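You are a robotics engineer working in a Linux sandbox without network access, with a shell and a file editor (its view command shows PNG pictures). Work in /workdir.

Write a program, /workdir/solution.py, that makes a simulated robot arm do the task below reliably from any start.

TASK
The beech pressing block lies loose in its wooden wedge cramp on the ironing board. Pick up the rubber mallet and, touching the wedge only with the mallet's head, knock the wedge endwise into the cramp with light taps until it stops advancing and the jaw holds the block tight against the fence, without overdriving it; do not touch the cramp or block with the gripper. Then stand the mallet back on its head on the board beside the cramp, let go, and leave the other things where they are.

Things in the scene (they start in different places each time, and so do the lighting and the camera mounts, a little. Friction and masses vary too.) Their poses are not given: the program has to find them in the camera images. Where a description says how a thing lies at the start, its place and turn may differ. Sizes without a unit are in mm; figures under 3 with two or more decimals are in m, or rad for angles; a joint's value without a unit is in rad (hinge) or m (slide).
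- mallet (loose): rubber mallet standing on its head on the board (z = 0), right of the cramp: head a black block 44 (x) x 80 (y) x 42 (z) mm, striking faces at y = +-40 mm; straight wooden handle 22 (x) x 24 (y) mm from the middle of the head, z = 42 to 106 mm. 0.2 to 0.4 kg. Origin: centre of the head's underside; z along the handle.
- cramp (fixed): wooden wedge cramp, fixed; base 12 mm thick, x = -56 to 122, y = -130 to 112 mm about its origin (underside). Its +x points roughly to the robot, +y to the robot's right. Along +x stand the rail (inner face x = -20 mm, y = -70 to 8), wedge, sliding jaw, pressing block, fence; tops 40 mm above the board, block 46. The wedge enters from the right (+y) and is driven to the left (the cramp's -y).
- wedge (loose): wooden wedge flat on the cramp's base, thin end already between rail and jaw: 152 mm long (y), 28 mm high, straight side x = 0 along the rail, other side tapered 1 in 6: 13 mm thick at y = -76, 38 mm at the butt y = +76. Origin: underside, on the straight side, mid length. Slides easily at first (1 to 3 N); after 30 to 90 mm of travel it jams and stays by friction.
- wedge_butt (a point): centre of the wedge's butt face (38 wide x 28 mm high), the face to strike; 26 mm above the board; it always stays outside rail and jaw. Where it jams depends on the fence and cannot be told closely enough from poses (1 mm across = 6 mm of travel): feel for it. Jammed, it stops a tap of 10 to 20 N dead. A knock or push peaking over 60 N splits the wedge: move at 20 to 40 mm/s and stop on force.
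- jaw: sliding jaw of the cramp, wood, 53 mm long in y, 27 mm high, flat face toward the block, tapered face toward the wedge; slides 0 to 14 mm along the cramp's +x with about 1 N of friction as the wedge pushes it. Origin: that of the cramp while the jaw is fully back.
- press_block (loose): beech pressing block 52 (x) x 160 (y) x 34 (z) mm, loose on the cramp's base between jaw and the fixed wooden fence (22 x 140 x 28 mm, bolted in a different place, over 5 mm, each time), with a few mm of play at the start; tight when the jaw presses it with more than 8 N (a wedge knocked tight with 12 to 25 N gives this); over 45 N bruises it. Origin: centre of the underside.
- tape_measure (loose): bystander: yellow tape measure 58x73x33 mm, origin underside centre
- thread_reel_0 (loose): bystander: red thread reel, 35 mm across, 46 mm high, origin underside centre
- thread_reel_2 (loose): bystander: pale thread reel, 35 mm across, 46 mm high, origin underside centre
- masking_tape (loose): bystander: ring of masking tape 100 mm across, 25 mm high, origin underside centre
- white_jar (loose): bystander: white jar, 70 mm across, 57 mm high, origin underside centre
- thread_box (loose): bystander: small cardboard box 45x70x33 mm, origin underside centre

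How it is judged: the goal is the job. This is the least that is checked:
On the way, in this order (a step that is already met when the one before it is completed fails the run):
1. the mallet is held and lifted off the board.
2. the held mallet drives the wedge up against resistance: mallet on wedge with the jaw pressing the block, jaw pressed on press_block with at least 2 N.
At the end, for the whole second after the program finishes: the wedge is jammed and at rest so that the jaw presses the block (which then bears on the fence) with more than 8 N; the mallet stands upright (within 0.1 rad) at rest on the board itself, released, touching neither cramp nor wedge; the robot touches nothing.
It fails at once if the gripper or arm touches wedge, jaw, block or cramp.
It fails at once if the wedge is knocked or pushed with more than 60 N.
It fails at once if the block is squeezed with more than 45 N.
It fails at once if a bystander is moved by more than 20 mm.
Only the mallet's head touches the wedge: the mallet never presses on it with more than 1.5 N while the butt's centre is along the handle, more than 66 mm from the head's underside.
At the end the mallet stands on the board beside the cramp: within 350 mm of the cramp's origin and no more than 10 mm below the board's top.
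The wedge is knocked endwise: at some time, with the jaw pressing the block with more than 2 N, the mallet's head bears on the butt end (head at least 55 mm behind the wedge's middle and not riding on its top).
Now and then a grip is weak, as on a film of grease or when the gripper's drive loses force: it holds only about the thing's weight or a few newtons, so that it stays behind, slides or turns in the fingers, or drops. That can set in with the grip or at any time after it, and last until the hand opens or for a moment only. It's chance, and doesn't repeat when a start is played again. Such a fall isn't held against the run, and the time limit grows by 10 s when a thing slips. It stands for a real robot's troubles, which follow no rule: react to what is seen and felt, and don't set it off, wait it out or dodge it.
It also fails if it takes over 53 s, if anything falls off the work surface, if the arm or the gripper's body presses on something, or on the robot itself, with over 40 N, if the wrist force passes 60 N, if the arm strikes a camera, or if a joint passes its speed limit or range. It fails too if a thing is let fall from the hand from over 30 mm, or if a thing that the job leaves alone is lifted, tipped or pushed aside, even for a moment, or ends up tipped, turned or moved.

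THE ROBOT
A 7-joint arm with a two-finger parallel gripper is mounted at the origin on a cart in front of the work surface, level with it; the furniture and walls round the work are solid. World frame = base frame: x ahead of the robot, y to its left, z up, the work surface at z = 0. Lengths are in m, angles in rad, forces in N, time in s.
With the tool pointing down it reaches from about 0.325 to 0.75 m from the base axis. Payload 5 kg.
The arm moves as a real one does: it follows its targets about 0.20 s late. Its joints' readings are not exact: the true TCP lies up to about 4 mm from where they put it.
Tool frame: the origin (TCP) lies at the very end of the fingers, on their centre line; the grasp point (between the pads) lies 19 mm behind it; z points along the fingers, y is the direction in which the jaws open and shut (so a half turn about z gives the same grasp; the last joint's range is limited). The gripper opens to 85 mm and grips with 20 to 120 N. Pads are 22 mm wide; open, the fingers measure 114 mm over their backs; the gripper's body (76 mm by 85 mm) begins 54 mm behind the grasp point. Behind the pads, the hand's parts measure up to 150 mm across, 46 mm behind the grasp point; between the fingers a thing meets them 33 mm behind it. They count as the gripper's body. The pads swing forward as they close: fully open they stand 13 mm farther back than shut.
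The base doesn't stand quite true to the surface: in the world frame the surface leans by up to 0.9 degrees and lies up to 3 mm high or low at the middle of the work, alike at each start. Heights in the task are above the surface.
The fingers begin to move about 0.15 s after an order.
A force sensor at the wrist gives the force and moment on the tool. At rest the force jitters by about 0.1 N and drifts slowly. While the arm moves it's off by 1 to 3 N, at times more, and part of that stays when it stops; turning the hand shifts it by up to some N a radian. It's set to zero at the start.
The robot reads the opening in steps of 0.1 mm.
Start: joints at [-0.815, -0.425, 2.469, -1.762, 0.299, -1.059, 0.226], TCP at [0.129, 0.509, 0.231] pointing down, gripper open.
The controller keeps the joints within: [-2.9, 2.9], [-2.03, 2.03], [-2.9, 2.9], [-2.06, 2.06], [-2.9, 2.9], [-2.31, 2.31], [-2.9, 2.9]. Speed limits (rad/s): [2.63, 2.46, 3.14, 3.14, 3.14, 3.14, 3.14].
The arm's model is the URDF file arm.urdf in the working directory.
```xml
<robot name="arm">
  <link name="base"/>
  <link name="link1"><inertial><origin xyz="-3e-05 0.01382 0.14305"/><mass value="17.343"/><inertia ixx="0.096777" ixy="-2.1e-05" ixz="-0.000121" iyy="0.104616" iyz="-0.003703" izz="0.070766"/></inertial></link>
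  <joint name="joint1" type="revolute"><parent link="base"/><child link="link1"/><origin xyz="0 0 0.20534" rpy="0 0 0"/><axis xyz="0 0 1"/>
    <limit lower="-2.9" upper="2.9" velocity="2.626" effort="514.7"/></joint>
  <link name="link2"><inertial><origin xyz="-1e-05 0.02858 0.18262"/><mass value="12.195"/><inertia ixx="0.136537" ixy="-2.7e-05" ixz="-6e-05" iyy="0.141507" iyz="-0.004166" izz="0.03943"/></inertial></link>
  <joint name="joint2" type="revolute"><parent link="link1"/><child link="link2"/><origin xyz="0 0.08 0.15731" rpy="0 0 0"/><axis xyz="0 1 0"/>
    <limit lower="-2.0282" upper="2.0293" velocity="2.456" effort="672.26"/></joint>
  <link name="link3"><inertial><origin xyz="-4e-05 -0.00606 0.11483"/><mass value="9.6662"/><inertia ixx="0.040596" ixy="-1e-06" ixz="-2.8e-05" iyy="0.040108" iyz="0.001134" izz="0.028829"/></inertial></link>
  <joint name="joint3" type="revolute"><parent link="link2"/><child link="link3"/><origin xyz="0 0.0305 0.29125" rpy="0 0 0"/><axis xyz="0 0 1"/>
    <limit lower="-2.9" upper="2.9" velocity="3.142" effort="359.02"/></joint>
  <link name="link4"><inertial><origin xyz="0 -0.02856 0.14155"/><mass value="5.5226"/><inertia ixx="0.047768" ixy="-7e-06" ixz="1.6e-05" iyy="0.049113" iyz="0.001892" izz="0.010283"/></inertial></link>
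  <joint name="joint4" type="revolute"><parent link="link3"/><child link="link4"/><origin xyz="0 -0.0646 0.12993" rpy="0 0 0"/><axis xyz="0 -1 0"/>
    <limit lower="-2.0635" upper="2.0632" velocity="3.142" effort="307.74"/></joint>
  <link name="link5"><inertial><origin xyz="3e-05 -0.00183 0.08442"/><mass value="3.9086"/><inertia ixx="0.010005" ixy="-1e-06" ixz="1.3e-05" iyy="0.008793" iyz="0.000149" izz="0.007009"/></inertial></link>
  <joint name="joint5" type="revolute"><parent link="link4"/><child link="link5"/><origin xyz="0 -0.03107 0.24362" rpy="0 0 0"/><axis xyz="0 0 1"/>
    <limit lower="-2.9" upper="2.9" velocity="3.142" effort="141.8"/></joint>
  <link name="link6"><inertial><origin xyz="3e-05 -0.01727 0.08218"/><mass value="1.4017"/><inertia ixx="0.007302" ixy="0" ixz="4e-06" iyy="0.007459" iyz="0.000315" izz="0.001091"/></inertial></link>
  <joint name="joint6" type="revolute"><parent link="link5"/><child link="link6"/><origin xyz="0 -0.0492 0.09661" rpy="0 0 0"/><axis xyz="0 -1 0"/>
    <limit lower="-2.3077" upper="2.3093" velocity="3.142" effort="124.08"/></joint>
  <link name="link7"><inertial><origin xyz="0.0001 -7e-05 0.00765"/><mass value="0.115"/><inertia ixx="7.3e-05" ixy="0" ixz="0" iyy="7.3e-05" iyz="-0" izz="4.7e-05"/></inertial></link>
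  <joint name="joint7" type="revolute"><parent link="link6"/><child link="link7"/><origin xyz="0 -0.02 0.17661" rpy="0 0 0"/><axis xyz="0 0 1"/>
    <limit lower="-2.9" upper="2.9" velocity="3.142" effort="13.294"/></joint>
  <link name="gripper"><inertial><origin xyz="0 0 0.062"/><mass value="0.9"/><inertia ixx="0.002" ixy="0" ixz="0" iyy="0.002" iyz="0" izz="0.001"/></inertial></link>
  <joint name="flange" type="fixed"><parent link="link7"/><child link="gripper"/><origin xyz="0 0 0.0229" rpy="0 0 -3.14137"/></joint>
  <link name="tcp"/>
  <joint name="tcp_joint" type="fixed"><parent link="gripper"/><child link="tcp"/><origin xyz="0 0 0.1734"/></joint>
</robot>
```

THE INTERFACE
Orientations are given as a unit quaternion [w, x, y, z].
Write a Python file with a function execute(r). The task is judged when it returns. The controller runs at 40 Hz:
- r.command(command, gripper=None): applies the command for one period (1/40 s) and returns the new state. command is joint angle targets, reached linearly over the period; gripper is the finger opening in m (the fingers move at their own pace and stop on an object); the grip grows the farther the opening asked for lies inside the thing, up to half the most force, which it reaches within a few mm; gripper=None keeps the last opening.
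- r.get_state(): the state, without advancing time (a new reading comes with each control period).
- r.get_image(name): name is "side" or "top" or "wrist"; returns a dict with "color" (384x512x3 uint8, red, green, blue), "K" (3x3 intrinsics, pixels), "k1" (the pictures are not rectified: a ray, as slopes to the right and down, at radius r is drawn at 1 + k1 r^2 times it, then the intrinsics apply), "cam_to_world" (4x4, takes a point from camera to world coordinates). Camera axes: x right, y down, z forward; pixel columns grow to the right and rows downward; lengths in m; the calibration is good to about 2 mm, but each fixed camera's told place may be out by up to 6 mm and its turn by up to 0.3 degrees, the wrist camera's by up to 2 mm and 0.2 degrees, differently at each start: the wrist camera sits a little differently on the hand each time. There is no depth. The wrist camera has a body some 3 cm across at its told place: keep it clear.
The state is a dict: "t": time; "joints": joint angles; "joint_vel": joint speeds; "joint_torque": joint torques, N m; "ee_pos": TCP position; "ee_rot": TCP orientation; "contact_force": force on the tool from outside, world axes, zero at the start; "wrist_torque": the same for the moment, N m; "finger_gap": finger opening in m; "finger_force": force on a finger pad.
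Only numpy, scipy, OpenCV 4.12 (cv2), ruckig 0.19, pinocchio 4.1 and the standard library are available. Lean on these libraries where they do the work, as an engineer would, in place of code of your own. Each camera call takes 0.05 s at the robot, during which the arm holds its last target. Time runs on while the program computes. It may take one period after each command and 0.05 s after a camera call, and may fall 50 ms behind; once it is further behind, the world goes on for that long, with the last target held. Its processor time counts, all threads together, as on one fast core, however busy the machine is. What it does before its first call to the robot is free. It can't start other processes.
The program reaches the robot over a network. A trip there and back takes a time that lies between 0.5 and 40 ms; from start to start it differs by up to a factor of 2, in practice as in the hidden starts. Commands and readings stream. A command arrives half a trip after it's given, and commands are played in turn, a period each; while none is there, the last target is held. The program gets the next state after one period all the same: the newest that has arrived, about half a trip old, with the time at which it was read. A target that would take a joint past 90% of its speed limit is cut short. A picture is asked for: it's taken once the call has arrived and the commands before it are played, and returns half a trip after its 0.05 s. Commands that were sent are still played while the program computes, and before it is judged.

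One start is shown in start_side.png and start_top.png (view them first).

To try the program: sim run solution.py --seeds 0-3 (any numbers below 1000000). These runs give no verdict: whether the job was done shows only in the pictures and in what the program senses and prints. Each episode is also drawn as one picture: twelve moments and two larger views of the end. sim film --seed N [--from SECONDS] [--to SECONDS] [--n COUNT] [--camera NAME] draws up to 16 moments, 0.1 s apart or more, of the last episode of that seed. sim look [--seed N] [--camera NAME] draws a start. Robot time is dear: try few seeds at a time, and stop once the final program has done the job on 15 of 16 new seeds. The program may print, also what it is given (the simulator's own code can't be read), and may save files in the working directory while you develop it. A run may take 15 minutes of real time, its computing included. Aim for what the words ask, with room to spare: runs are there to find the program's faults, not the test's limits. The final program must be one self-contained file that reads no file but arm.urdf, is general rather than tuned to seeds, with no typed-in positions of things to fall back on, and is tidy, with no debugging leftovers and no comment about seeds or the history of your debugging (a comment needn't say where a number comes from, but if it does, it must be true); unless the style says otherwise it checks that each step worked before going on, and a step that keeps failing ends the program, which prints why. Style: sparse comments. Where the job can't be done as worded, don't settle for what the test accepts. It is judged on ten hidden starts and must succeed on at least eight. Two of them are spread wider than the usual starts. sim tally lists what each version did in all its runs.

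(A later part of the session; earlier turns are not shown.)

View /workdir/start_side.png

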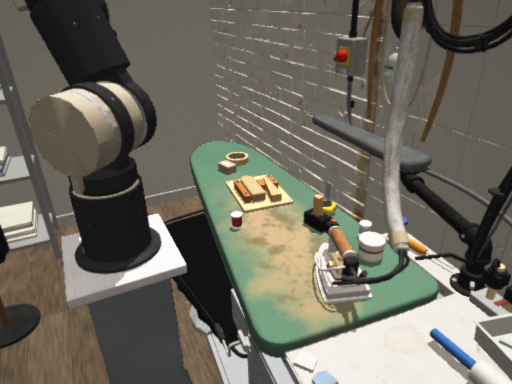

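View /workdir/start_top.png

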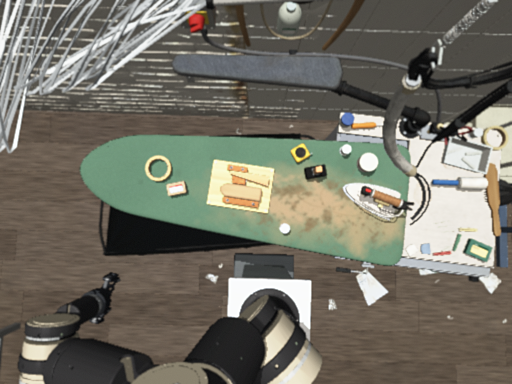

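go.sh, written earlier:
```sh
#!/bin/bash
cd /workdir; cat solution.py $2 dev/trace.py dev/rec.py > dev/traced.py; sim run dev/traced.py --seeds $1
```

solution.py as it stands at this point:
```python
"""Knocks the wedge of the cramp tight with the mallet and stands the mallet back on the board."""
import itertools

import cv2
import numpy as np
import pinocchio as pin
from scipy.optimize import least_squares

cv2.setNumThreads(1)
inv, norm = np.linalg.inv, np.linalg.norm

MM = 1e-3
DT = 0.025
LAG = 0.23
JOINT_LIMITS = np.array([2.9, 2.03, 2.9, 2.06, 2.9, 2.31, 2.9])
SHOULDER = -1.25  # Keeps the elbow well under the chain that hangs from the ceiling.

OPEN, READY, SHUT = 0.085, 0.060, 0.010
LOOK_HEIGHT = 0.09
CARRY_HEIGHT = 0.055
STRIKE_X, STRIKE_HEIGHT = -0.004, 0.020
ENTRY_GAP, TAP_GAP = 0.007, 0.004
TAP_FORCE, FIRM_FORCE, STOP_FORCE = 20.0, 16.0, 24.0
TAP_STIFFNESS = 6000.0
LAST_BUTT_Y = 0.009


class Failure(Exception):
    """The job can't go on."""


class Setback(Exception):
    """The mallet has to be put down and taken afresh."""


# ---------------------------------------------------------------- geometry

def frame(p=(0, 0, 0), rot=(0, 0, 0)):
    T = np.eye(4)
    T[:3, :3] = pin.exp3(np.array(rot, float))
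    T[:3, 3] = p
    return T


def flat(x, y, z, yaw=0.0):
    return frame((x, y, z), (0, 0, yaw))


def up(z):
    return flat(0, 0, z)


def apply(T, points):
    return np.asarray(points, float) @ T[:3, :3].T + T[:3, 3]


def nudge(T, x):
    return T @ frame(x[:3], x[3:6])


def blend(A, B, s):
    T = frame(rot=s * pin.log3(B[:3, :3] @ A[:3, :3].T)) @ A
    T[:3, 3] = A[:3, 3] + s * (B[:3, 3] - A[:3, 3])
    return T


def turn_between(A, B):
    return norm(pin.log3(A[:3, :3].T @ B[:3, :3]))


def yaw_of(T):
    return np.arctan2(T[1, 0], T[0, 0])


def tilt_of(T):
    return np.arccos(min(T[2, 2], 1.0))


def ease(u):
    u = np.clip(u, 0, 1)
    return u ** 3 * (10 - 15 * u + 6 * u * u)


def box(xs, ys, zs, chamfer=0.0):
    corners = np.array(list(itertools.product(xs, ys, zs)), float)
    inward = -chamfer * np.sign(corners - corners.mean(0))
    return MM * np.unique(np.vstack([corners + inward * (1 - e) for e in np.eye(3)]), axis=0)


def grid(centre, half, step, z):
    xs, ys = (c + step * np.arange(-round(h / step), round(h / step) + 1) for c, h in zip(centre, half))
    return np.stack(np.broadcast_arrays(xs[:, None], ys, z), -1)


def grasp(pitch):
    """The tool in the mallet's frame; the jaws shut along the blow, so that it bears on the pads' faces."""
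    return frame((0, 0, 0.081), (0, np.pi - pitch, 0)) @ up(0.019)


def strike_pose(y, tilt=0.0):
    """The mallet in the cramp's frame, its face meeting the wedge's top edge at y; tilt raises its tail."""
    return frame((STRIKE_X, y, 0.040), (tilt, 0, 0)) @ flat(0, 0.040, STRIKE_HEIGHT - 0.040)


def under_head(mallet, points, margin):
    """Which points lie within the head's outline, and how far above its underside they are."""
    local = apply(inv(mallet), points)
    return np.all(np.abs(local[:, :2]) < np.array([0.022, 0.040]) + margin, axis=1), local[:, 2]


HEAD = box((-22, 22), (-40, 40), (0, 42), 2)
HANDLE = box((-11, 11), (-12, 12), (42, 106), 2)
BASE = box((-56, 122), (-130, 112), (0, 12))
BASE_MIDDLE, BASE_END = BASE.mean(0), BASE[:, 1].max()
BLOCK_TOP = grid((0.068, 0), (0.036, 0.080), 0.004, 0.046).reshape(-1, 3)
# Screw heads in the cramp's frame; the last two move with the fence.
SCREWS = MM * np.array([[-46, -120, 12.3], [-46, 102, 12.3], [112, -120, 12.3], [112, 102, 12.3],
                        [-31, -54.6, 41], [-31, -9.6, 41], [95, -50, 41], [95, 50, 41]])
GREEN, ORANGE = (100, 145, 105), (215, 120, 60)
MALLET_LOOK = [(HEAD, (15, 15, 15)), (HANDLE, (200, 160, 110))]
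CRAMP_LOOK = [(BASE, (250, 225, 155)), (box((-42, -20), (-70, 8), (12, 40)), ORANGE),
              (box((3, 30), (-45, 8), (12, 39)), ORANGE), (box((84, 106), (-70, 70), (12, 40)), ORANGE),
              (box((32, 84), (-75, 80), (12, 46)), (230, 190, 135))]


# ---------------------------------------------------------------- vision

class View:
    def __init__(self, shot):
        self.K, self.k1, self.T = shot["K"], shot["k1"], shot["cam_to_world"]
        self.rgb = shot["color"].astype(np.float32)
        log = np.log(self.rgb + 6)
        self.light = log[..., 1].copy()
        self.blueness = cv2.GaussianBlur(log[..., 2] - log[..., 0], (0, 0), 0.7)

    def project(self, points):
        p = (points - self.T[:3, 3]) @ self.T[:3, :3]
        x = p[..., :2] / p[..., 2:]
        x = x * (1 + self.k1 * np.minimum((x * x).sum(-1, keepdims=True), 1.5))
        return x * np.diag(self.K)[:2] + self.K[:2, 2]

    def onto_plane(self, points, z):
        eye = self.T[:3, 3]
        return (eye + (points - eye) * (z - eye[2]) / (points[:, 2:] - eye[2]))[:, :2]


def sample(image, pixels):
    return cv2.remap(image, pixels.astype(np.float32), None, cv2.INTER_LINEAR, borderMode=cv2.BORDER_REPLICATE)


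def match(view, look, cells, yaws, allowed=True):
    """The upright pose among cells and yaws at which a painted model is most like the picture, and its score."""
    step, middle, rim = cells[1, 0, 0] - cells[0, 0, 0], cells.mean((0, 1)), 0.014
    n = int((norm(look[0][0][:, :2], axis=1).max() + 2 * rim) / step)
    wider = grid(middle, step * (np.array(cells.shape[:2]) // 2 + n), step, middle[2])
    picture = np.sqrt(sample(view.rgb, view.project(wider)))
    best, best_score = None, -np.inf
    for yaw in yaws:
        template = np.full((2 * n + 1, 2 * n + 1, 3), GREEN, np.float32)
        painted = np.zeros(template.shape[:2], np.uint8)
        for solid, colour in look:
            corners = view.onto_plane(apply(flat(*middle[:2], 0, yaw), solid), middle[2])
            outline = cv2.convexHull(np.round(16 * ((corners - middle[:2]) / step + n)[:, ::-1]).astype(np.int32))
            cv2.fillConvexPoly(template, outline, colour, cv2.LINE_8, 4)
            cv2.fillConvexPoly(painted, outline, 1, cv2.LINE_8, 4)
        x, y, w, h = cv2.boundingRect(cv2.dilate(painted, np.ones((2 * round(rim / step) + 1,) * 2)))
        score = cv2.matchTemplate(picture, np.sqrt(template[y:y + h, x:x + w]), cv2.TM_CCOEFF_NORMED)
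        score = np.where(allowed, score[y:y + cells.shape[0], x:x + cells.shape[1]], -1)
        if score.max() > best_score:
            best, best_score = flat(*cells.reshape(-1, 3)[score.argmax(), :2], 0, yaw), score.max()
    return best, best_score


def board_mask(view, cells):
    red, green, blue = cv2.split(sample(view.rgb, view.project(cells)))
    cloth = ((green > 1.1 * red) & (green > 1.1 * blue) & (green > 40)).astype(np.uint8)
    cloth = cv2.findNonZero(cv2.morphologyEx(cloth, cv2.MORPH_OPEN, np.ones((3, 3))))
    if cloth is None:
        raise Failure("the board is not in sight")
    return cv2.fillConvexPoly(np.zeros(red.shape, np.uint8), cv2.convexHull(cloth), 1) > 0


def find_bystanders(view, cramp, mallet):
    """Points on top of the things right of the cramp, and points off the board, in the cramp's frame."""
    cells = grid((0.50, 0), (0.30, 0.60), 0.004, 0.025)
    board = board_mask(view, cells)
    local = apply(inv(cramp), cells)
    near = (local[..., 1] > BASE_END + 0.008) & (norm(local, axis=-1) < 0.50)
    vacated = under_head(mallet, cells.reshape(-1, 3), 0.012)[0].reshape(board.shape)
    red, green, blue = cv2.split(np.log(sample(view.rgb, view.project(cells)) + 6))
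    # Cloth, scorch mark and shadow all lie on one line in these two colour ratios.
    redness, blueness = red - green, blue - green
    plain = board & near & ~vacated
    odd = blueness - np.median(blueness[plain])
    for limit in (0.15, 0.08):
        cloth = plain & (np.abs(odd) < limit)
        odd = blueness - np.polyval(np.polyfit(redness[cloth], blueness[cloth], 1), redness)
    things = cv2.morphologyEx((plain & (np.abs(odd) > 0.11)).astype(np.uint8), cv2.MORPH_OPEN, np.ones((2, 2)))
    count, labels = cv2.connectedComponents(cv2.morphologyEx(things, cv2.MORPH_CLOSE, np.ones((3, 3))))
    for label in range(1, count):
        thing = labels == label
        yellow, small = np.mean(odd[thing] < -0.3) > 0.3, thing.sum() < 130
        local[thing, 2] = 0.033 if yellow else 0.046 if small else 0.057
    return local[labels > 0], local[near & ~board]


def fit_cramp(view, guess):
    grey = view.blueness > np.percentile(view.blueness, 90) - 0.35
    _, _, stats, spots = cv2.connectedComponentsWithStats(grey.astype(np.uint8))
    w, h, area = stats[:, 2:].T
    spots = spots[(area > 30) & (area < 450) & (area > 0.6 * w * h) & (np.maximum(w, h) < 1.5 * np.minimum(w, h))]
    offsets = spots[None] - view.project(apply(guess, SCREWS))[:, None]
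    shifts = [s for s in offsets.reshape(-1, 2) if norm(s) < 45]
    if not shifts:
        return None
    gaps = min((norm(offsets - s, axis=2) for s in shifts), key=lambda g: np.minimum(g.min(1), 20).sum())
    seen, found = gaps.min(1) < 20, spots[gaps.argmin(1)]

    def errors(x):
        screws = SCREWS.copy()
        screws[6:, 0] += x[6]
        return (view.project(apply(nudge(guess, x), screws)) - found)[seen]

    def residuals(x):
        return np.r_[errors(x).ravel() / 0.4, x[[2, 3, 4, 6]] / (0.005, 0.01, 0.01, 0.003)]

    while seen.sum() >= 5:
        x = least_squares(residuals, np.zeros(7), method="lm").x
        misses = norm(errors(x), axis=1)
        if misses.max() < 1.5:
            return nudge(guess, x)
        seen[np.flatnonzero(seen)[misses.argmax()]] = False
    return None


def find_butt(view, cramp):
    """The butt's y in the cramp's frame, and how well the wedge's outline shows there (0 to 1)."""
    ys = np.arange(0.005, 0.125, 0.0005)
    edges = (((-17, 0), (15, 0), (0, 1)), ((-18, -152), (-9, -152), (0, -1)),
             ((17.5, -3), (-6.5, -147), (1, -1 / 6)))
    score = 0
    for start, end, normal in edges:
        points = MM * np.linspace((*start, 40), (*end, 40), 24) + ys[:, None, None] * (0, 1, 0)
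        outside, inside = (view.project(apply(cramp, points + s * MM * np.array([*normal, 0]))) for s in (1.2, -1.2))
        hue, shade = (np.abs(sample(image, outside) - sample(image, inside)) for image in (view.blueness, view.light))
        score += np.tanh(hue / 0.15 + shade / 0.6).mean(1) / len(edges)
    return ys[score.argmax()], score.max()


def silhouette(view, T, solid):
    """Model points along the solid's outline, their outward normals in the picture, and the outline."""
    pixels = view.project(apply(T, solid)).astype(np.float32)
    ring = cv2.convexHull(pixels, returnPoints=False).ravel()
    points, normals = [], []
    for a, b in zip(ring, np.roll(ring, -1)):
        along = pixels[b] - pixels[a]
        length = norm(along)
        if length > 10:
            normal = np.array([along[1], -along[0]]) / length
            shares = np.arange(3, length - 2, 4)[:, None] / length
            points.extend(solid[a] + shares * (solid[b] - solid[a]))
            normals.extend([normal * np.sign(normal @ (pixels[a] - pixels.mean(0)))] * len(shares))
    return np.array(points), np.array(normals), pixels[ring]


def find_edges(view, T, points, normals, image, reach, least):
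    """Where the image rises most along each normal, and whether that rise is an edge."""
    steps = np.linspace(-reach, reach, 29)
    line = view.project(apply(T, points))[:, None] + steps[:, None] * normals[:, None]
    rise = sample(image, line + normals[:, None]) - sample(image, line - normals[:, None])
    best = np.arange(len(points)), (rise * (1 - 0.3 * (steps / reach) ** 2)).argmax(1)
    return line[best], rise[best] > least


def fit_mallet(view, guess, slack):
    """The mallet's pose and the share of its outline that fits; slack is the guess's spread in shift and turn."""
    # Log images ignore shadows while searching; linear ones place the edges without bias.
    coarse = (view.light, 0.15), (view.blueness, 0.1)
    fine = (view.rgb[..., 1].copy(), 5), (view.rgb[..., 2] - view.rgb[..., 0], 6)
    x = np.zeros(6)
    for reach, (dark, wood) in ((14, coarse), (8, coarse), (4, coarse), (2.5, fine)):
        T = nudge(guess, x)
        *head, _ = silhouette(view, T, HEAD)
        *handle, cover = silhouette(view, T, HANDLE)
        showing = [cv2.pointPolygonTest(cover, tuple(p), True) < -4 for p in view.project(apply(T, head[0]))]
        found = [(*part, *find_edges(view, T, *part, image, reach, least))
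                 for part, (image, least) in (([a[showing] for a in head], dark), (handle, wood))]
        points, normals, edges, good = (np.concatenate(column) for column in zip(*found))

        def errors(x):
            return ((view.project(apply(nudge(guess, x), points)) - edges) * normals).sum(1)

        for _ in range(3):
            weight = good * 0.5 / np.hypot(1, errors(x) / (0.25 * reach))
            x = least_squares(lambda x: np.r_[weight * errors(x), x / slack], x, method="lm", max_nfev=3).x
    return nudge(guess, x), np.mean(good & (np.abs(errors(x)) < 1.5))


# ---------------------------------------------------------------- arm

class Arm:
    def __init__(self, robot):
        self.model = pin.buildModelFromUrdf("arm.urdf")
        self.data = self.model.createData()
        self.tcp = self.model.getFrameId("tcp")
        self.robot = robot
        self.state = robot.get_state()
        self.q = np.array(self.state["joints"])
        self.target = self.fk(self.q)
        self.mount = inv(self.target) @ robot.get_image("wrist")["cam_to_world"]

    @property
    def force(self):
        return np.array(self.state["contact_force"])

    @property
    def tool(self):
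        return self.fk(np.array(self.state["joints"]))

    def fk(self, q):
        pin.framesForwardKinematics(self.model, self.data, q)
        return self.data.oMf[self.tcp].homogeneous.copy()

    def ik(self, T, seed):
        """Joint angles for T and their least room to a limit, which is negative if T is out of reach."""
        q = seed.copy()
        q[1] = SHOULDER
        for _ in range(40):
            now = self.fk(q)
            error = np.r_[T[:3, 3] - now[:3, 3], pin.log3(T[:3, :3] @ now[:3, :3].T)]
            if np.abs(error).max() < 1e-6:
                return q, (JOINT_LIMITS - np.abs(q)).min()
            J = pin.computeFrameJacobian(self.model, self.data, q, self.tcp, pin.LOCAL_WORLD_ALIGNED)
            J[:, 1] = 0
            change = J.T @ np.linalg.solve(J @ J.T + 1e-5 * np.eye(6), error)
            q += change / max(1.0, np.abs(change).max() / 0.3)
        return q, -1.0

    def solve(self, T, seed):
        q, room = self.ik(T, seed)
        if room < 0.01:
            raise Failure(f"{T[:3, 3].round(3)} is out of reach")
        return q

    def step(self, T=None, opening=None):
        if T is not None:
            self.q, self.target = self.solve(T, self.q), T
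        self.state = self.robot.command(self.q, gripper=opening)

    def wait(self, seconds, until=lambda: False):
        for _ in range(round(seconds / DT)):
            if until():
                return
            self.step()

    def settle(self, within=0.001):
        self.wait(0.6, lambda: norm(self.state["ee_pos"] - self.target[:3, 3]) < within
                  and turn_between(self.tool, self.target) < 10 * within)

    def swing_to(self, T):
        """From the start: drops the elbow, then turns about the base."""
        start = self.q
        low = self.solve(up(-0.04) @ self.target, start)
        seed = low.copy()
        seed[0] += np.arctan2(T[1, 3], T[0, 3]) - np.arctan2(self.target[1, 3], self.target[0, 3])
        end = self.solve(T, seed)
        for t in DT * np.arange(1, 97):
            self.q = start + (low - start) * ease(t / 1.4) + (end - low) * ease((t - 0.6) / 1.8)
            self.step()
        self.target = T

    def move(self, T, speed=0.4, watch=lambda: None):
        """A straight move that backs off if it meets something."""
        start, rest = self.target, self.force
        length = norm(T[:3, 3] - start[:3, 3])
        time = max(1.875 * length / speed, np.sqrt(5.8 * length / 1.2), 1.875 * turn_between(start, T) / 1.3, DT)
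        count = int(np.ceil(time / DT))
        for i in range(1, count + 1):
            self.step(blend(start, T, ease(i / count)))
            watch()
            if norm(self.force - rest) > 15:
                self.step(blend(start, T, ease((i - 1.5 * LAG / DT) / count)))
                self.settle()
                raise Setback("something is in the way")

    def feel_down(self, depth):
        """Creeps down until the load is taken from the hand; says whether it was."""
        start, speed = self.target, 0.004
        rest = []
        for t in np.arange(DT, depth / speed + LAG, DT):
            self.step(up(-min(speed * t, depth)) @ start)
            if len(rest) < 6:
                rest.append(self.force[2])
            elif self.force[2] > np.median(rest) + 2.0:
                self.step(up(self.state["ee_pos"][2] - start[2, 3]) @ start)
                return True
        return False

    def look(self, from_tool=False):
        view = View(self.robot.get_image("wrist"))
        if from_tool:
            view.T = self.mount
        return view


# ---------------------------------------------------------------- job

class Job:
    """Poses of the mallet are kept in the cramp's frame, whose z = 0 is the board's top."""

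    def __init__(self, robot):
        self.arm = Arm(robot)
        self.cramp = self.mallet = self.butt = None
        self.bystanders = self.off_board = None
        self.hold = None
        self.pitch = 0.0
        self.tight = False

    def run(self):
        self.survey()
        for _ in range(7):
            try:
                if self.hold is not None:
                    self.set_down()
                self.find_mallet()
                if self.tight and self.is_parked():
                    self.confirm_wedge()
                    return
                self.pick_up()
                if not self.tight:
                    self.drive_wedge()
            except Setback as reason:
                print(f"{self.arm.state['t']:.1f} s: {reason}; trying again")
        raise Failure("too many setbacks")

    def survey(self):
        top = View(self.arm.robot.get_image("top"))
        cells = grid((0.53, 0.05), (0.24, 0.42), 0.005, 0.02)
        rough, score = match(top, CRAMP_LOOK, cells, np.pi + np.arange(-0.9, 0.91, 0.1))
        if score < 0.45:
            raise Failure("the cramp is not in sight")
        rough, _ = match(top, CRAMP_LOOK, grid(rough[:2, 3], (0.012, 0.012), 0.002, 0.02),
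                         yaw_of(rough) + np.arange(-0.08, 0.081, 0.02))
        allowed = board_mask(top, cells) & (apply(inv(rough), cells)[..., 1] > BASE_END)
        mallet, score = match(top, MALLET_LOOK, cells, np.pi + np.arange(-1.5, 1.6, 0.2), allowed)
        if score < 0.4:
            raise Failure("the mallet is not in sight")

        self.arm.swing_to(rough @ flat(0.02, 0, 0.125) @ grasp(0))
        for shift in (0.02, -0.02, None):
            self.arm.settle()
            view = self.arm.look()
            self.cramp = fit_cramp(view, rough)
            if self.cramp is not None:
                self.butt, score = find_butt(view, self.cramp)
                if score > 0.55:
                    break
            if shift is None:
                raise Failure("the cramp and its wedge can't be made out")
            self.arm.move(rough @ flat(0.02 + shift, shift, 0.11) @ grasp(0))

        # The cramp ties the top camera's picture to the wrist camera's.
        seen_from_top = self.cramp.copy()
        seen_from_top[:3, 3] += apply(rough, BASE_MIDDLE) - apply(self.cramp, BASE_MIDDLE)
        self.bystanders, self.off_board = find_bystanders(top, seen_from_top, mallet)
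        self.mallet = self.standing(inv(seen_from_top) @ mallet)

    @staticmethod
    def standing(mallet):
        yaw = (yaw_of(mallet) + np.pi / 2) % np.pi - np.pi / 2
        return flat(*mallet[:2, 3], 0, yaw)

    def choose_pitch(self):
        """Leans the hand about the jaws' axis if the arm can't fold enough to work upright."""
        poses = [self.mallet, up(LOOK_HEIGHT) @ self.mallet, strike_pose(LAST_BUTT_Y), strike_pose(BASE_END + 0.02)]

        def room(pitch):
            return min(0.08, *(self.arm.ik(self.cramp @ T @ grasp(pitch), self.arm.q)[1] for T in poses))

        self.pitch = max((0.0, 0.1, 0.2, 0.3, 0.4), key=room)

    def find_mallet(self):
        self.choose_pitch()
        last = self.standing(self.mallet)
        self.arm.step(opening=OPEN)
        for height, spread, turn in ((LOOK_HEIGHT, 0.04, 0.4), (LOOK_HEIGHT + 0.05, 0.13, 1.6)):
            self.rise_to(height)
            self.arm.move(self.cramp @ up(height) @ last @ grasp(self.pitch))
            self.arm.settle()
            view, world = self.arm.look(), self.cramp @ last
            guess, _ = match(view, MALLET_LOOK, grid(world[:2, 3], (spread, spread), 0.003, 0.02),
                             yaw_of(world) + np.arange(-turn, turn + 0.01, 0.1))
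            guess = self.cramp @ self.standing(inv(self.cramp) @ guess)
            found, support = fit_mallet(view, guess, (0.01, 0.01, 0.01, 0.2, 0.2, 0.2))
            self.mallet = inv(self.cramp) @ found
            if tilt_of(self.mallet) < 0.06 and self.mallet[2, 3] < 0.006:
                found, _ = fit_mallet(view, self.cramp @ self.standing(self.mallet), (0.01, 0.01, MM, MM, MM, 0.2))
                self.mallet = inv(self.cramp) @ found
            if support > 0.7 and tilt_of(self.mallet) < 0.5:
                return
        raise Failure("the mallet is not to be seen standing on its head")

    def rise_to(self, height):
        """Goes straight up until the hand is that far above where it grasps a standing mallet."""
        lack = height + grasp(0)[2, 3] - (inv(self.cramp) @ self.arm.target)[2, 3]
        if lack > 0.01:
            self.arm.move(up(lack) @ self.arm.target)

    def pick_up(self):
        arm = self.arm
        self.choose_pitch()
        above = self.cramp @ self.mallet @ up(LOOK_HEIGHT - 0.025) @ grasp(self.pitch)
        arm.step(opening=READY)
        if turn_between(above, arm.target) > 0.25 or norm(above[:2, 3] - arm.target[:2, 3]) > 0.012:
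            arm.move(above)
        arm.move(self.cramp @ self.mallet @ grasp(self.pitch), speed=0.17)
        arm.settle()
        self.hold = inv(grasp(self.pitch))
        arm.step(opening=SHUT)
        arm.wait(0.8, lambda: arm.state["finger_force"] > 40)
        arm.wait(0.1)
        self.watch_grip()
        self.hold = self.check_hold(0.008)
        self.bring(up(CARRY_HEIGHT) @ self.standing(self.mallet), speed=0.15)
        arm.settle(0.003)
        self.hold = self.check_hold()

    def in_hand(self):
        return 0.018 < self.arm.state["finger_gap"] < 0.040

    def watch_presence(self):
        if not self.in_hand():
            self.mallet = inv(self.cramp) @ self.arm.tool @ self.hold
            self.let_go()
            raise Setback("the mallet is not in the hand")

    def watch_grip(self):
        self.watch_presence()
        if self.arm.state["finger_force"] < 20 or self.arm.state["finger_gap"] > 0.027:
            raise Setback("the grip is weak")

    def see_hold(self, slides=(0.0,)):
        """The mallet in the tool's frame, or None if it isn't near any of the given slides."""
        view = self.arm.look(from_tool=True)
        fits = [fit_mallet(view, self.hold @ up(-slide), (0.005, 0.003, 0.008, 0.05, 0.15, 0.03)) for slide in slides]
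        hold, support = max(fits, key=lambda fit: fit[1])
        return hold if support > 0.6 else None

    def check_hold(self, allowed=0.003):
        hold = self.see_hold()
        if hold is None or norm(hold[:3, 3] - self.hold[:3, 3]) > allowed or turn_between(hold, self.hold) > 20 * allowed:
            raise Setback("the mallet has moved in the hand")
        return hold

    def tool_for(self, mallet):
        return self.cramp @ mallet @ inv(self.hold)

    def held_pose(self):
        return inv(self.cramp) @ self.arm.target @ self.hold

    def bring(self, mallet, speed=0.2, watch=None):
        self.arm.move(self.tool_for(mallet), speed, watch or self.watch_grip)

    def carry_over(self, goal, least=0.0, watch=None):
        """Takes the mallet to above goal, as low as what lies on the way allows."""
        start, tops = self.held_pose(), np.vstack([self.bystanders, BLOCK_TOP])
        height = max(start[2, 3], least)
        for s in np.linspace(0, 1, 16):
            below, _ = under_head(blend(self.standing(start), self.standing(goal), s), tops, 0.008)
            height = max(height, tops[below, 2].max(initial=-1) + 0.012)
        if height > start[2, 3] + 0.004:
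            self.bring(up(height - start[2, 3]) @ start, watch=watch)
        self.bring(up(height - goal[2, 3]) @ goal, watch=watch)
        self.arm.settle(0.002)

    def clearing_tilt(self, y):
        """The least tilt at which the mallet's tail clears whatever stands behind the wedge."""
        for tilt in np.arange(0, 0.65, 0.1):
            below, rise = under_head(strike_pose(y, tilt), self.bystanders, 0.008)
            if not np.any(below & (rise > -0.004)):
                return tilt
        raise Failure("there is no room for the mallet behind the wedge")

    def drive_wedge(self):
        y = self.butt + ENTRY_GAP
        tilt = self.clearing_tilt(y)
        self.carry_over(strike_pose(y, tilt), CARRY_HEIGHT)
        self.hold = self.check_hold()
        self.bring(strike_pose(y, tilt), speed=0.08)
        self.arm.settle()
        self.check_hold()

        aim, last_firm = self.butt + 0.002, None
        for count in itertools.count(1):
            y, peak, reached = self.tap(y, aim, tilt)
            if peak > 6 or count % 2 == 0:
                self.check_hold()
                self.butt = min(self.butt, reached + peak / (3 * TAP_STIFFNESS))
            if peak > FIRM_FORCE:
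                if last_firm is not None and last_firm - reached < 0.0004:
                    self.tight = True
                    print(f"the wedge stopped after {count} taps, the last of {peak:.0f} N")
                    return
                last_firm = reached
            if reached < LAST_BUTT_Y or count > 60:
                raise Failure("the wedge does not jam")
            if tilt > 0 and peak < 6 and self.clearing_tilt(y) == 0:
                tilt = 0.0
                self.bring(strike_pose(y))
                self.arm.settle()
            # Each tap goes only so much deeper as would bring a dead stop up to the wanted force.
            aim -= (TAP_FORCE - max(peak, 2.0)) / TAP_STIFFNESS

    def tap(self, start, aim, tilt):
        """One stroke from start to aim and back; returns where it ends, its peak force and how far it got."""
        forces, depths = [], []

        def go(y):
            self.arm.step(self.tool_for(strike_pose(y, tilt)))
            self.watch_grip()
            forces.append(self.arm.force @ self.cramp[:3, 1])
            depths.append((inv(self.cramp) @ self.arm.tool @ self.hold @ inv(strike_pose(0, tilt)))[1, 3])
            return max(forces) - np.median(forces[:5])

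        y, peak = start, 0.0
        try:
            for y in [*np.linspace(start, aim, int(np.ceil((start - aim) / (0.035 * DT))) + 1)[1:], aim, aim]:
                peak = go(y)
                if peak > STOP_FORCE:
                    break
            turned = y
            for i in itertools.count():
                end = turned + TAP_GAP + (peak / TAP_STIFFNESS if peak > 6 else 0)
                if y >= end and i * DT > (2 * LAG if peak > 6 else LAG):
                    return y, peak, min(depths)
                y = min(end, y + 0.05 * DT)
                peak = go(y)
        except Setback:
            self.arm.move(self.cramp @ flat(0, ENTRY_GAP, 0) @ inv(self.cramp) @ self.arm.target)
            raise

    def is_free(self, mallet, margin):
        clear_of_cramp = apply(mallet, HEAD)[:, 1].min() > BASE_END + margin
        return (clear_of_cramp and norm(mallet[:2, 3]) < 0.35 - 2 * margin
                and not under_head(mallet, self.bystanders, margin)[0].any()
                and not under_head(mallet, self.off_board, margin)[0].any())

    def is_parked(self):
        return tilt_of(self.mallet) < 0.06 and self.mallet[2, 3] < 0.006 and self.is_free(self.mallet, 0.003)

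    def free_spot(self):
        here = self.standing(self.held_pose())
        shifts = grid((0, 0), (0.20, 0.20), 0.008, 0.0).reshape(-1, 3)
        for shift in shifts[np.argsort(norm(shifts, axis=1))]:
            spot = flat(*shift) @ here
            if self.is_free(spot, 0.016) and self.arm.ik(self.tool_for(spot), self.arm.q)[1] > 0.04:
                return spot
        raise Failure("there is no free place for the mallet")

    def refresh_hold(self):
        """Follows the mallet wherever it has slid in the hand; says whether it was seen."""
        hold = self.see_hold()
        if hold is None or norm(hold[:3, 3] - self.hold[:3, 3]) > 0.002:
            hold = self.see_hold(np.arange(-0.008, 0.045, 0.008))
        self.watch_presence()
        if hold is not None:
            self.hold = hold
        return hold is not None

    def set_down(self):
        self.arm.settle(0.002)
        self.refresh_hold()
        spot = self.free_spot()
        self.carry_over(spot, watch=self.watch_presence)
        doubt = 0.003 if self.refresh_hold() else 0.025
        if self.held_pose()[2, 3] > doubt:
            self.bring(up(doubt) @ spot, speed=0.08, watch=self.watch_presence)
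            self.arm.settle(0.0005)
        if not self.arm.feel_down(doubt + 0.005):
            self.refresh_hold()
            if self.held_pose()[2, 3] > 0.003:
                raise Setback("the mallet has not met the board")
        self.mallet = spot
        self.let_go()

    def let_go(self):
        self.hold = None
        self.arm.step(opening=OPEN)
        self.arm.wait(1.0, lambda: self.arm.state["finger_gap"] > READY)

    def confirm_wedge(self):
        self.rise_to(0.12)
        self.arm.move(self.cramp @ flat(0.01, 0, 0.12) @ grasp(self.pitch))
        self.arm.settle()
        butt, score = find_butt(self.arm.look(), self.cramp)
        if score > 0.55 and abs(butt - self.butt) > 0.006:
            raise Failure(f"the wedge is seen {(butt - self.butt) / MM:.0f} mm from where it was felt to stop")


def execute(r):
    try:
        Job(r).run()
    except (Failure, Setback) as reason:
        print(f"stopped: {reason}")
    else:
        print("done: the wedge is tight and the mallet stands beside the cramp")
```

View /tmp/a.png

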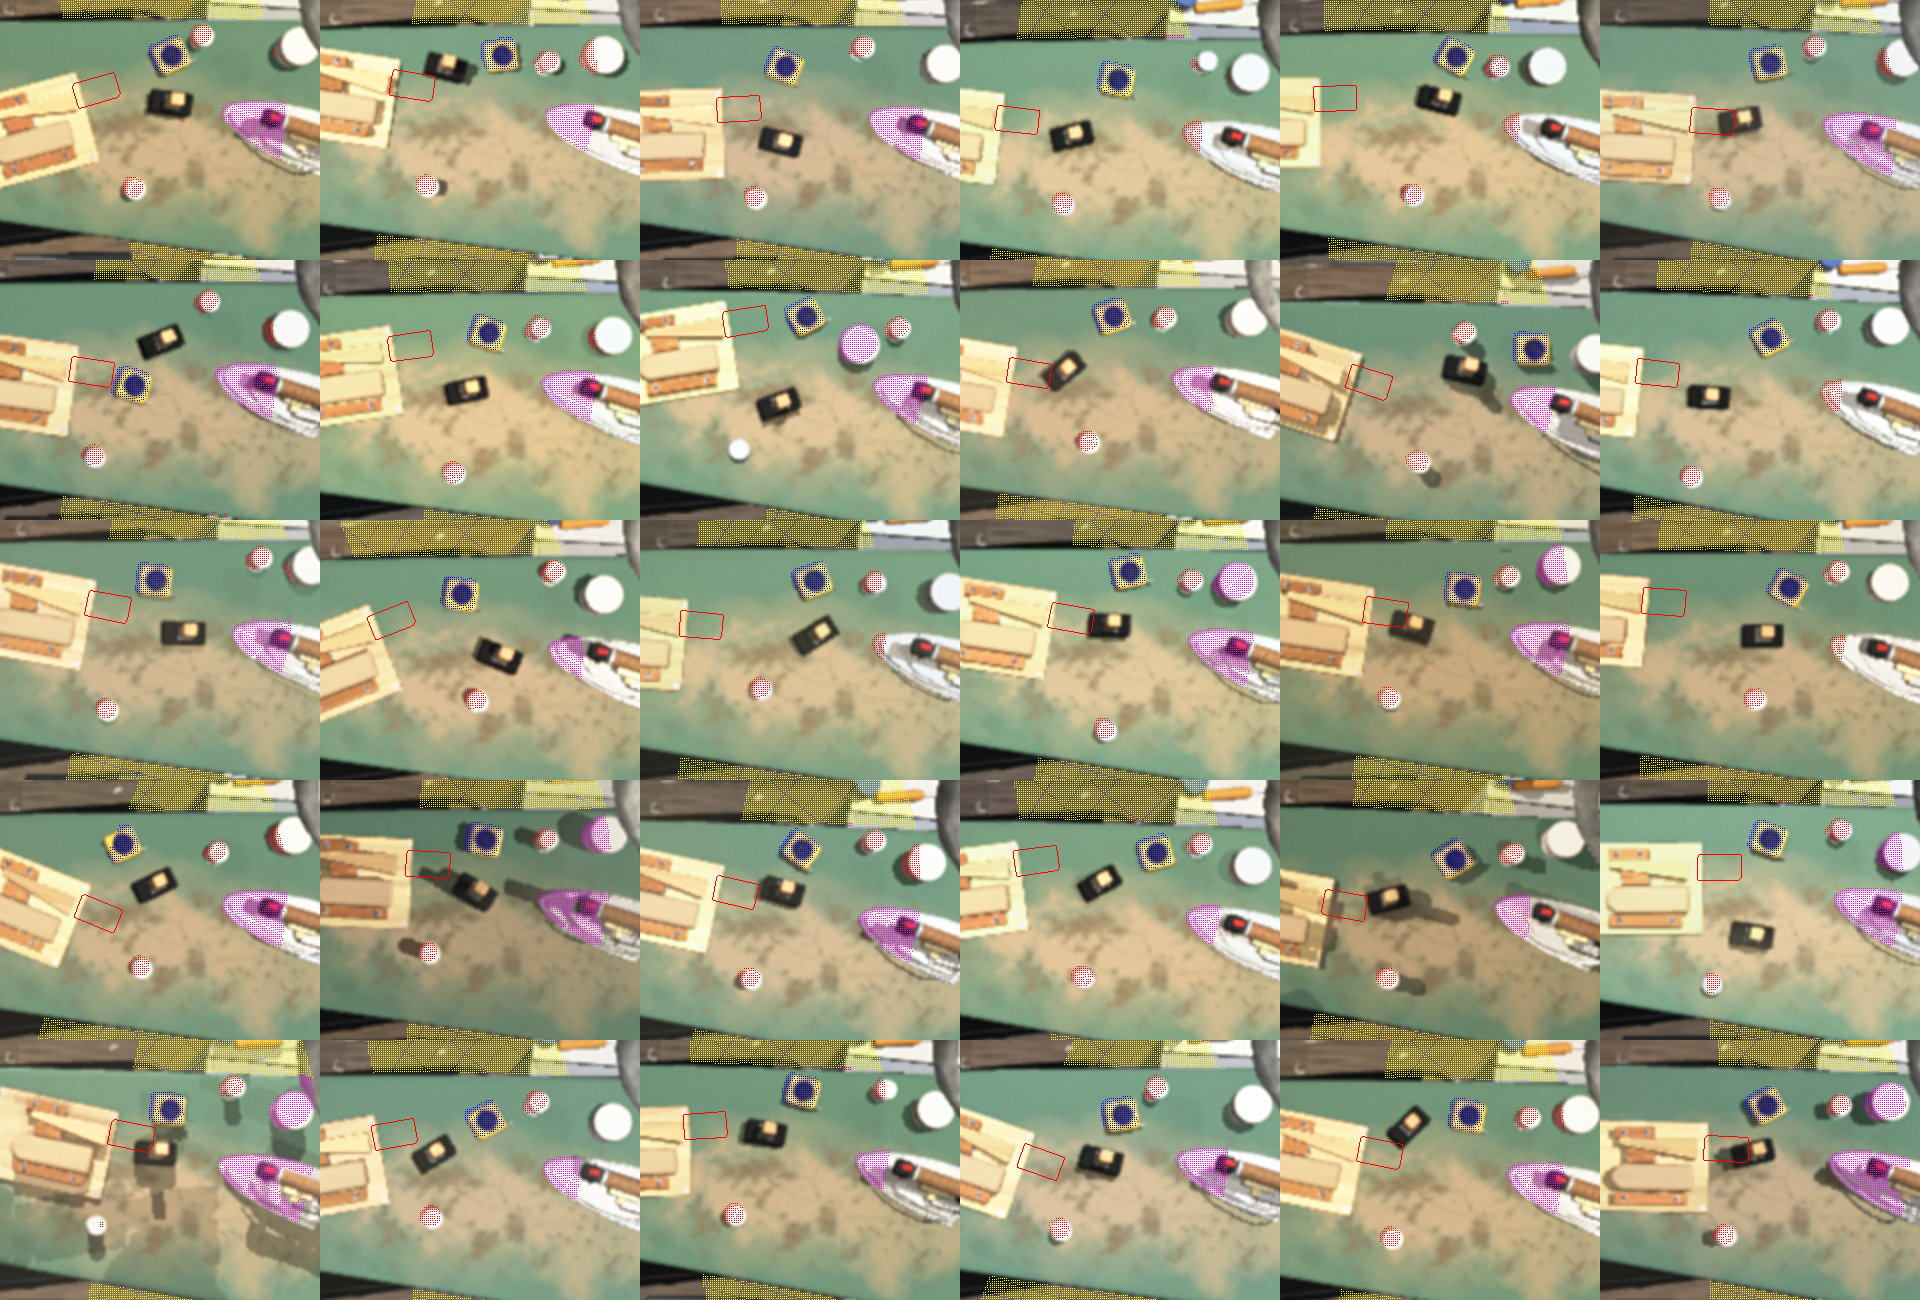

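```bash
cd /workdir; cat > dev/t.py <<'E'
import sys,time;sys.path.insert(0,'.')
import solution as S
from solution import *
import pickle,glob
np.set_printoptions(precision=1,suppress=True,linewidth=200)
cases=[]
for f in sorted(glob.glob('dev/data/p1*')):
    d=pickle.load(open(f,'rb'));v=View(d['top']);cells=grid((.53,.05),(.24,.42),.005,.02)
    C,s=match(v,CRAMP_LOOK,cells,np.pi+np.arange(-.9,.91,.1))
    M,s2=match(v,MALLET_LOOK,cells,np.pi+np.arange(-1.5,1.6,.2),board_mask(v,cells)&(apply(inv(C),cells)[...,1]>BASE_END))
    c=fit_cramp(View(d['w'][0][0]),C)
    for w in d['w'][2:]:
        v=View(w[0]);G,_=match(v,MALLET_LOOK,grid(M[:2,3],(.04,.04),.003,.02),yaw_of(M)+np.arange(-.4,.41,.1));cases.append((v,G,c))
d=pickle.load(open(sorted(glob.glob('dev/data/p2*'))[-1],'rb'));G=flat(.532,-.1666,-.0018,np.pi-.1)
v=View(d['img'][2][1]);G,_=fit_mallet(v,G,(.01,.01,.0001,.001,.001,.2));cases+=[(v,G,up(-.0018)),(View(d['img'][3][1]),G,up(-.0018))]
for hc,gc,sh in ((2,2,0),(3,2,0),(4,2,0),(3,3,0),(4,3,0),(5,3,0),(2,2,.5),(3,2,.5),(3,3,.5)):
    S.HEAD=box((-22+sh,22-sh),(-40+sh,40-sh),(0,42),hc);S.HANDLE=box((-11,11),(-12,12),(42,106),gc)
    R=[fit_mallet(v,G,(.01,.01,.01,.2,.2,.2)) for v,G,c in cases]
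    print(hc,gc,sh,np.array([(inv(c[2])@r[0])[2,3]*1e3 for c,r in zip(cases,R)]),np.array([tilt_of(r[0])*57.3 for r in R]),np.mean([r[1] for r in R]))
E
python3 dev/t.py
```

```text
2 2 0 [-5.4 -4.5 -6.  -4.7 -5.3 -4.7 -3.5 -2. ] [0.3 0.3 0.9 0.8 0.3 0.1 0.7 0.4] 0.9555904752445351
3 2 0 [-4.4 -3.4 -3.9 -3.1 -3.9 -3.1 -2.3 -1.3] [0.4 0.4 0.8 0.7 0.4 0.3 0.7 0.4] 0.9494065174632303
4 2 0 [-2.9 -1.9 -2.2 -1.6 -2.7 -2.1 -1.  -0.7] [0.5 0.6 0.8 0.6 0.5 0.4 0.7 0.5] 0.9365282322387899
3 3 0 [-3.6 -2.8 -3.5 -2.7 -3.5 -3.  -2.  -0.6] [0.4 0.5 0.9 0.8 0.2 0.  0.6 0.3] 0.9583191530971606
4 3 0 [-2.4 -1.5 -1.5 -1.3 -2.3 -1.9 -0.7  0.1] [0.4 0.3 0.9 0.7 0.2 0.2 0.7 0.5] 0.9460685130374873
5 3 0 [-0.9  0.2  0.5  0.6 -1.2 -0.5  0.5  0.5] [0.5 0.3 0.8 0.7 0.4 0.3 0.7 0.6] 0.910781324990105
2 2 0.5 [-2.  -1.5 -2.2 -1.2 -1.9 -1.3 -0.3 -0.7] [0.4 0.5 0.8 0.7 0.5 0.4 0.8 0.4] 0.9401214087376122
3 2 0.5 [-0.6 -0.2  0.1  0.5  0.2 -0.2  1.  -0.1] [0.5 0.6 0.8 0.7 0.7 0.5 0.8 0.4] 0.9297914959878125
3 3 0.5 [-0.2  0.2  0.6  0.6  0.2  0.1  1.1  0.7] [0.4 0.2 0.9 0.7 0.4 0.3 0.7 0.5] 0.9504494772472193
```

```bash
cd /workdir; python3 - <<'E'
s=open('solution.py').read()
s=s.replace("HEAD = box((-22, 22), (-40, 40), (0, 42), 2)\nHANDLE = box((-11, 11), (-12, 12), (42, 106), 2)","HEAD = box((-21.5, 21.5), (-39.5, 39.5), (0, 42), 3)\nHANDLE = box((-11, 11), (-12, 12), (42, 106), 3)")
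s=s.replace("""    near = (local[..., 1] > BASE_END + 0.008) & (norm(local, axis=-1) < 0.50)
""","""    on_base = np.all(np.abs(local - BASE_MIDDLE)[..., :2] < np.ptp(BASE, axis=0)[:2] / 2 + 0.010, axis=-1)
    near = ~on_base & (local[..., 1] > 0) & (norm(local, axis=-1) < 0.50)
""").replace("Points on top of the things right of the cramp, and points off the board, in the cramp's frame.","Points on top of the things on the butt's side, and points off the board, in the cramp's frame.")
open('solution.py','w').write(s)
E
dev/go.sh 0,7
```

```text
seed 0: ran (40.9 s, 0.4 s of it while the program computed)
  peaks (forces smoothed over 0.04 s; joint_speed as a share of its limit): {'wrist_N': 26.41, 'joint_speed': 0.45}
  printed:
      butt seen 81.5 0.76 felt None
    3.3 cramp [517.6 113.5  -1.7] [-0.15 -0.13] butt 81.5 mallet [-138.   269.3    0. ] [ 0.   0.  -5.4] 1253
    5.5 found [-140.9  267.     0.3] [-0.  -0.  -0.4] pitch 0.0
    8.1 s: something is in the way; trying again
    8.1 spot [-140.9  267.5    0. ] [ 0.  -0.  -0.5] hold [-0.   0.5  0.8] [-0.2  0.3 -0. ]
    8.4 touch True z 1.5
    10.0 found [-141.1  267.2    0.5] [-0.   0.  -0.3] pitch 0.0
    12.6 s: something is in the way; trying again
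    12.6 spot [-141.1  267.6    0. ] [ 0.  -0.  -0.3] hold [-0.   0.4  0.6] [-0.2  0.4 -0.1]
    13.0 touch True z 1.5
    14.5 found [-141.2  267.3    0.5] [-0.   0.  -0.1] pitch 0.0
    17.4 picked [0.  0.3 0.5] [-0.2  0.4 -0.1] Fz -2.6
    the wedge stopped after 22 taps, the last of 22 N
    33.1 taps 85.6:1 82.1:1 79.5:2 76.4:1 73.5:2 70.4:1 67.4:1 64.4:1 61.4:2 58.7:2 55.6:2 52.8:2 49.7:2 46.7:2 43.5:4 41.2:2 37.9:2 35.0:2 32.1:1 29.2:1 28.2:17 28.0:22
    33.1 spot [  4.  175.2   0. ] [ 0. -0. -0.] hold [0.1 0.5 0.4] [-0.2  0.3 -0. ]
    35.9 touch True z 0.9
    37.5 found [  4.3 174.7   0.1] [-0.  -0.   0.3] pitch 0.0
      butt seen 28.0 0.88 felt 29.2
    done: the wedge is tight and the mallet stands beside the cramp
    support [1.   0.97 0.91] min 0.86
    /workdir/dev/data/s_1799219011.141.pkl
seed 7: ran (32.34 s, 0.3 s of it while the program computed)
  peaks (forces smoothed over 0.04 s; joint_speed as a share of its limit): {'wrist_N': 20.82, 'joint_speed': 0.45}
  printed:
      butt seen 90.0 0.89 felt None
    3.3 cramp [537.3 113.3  -1.7] [-0.01  0.06] butt 90.0 mallet [-85.9 266.9   0. ] [ 0.   0.  26.2] 1034
    5.4 found [-84.6 265.6   0.1] [-0.  -0.  29.4] pitch 0.0
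    8.3 picked [ 0.3 -0.2  0.1] [0.1 0.7 0.4] Fz -3.6
    the wedge stopped after 21 taps, the last of 20 N
    23.5 taps 94.3:0 90.5:0 88.0:1 84.8:1 81.9:1 78.9:1 75.9:0 72.9:2 70.1:2 66.9:2 64.0:1 60.9:2 58.1:2 55.2:2 52.3:2 49.1:2 46.0:1 43.1:2 41.8:14 41.5:22 41.5:20
    23.5 spot [-68.1 172.7   0. ] [0. 0. 0.] hold [ 0.4 -0.2  0.2] [0.2 0.6 0.4]
    27.3 touch True z 0.8
    28.9 found [-68.2 172.5   0. ] [-0.  -0.  -0.2] pitch 0.0
      butt seen 42.0 0.9 felt 42.6
    done: the wedge is tight and the mallet stands beside the cramp
    support [0.92 0.9  0.9 ] min 0.89
    /workdir/dev/data/s_1799219003.950.pkl
seed 0 drawn, picture: /workdir/pics/film_10_0.png
seed 7 drawn, picture: /workdir/pics/film_10_7.png
2 run
```

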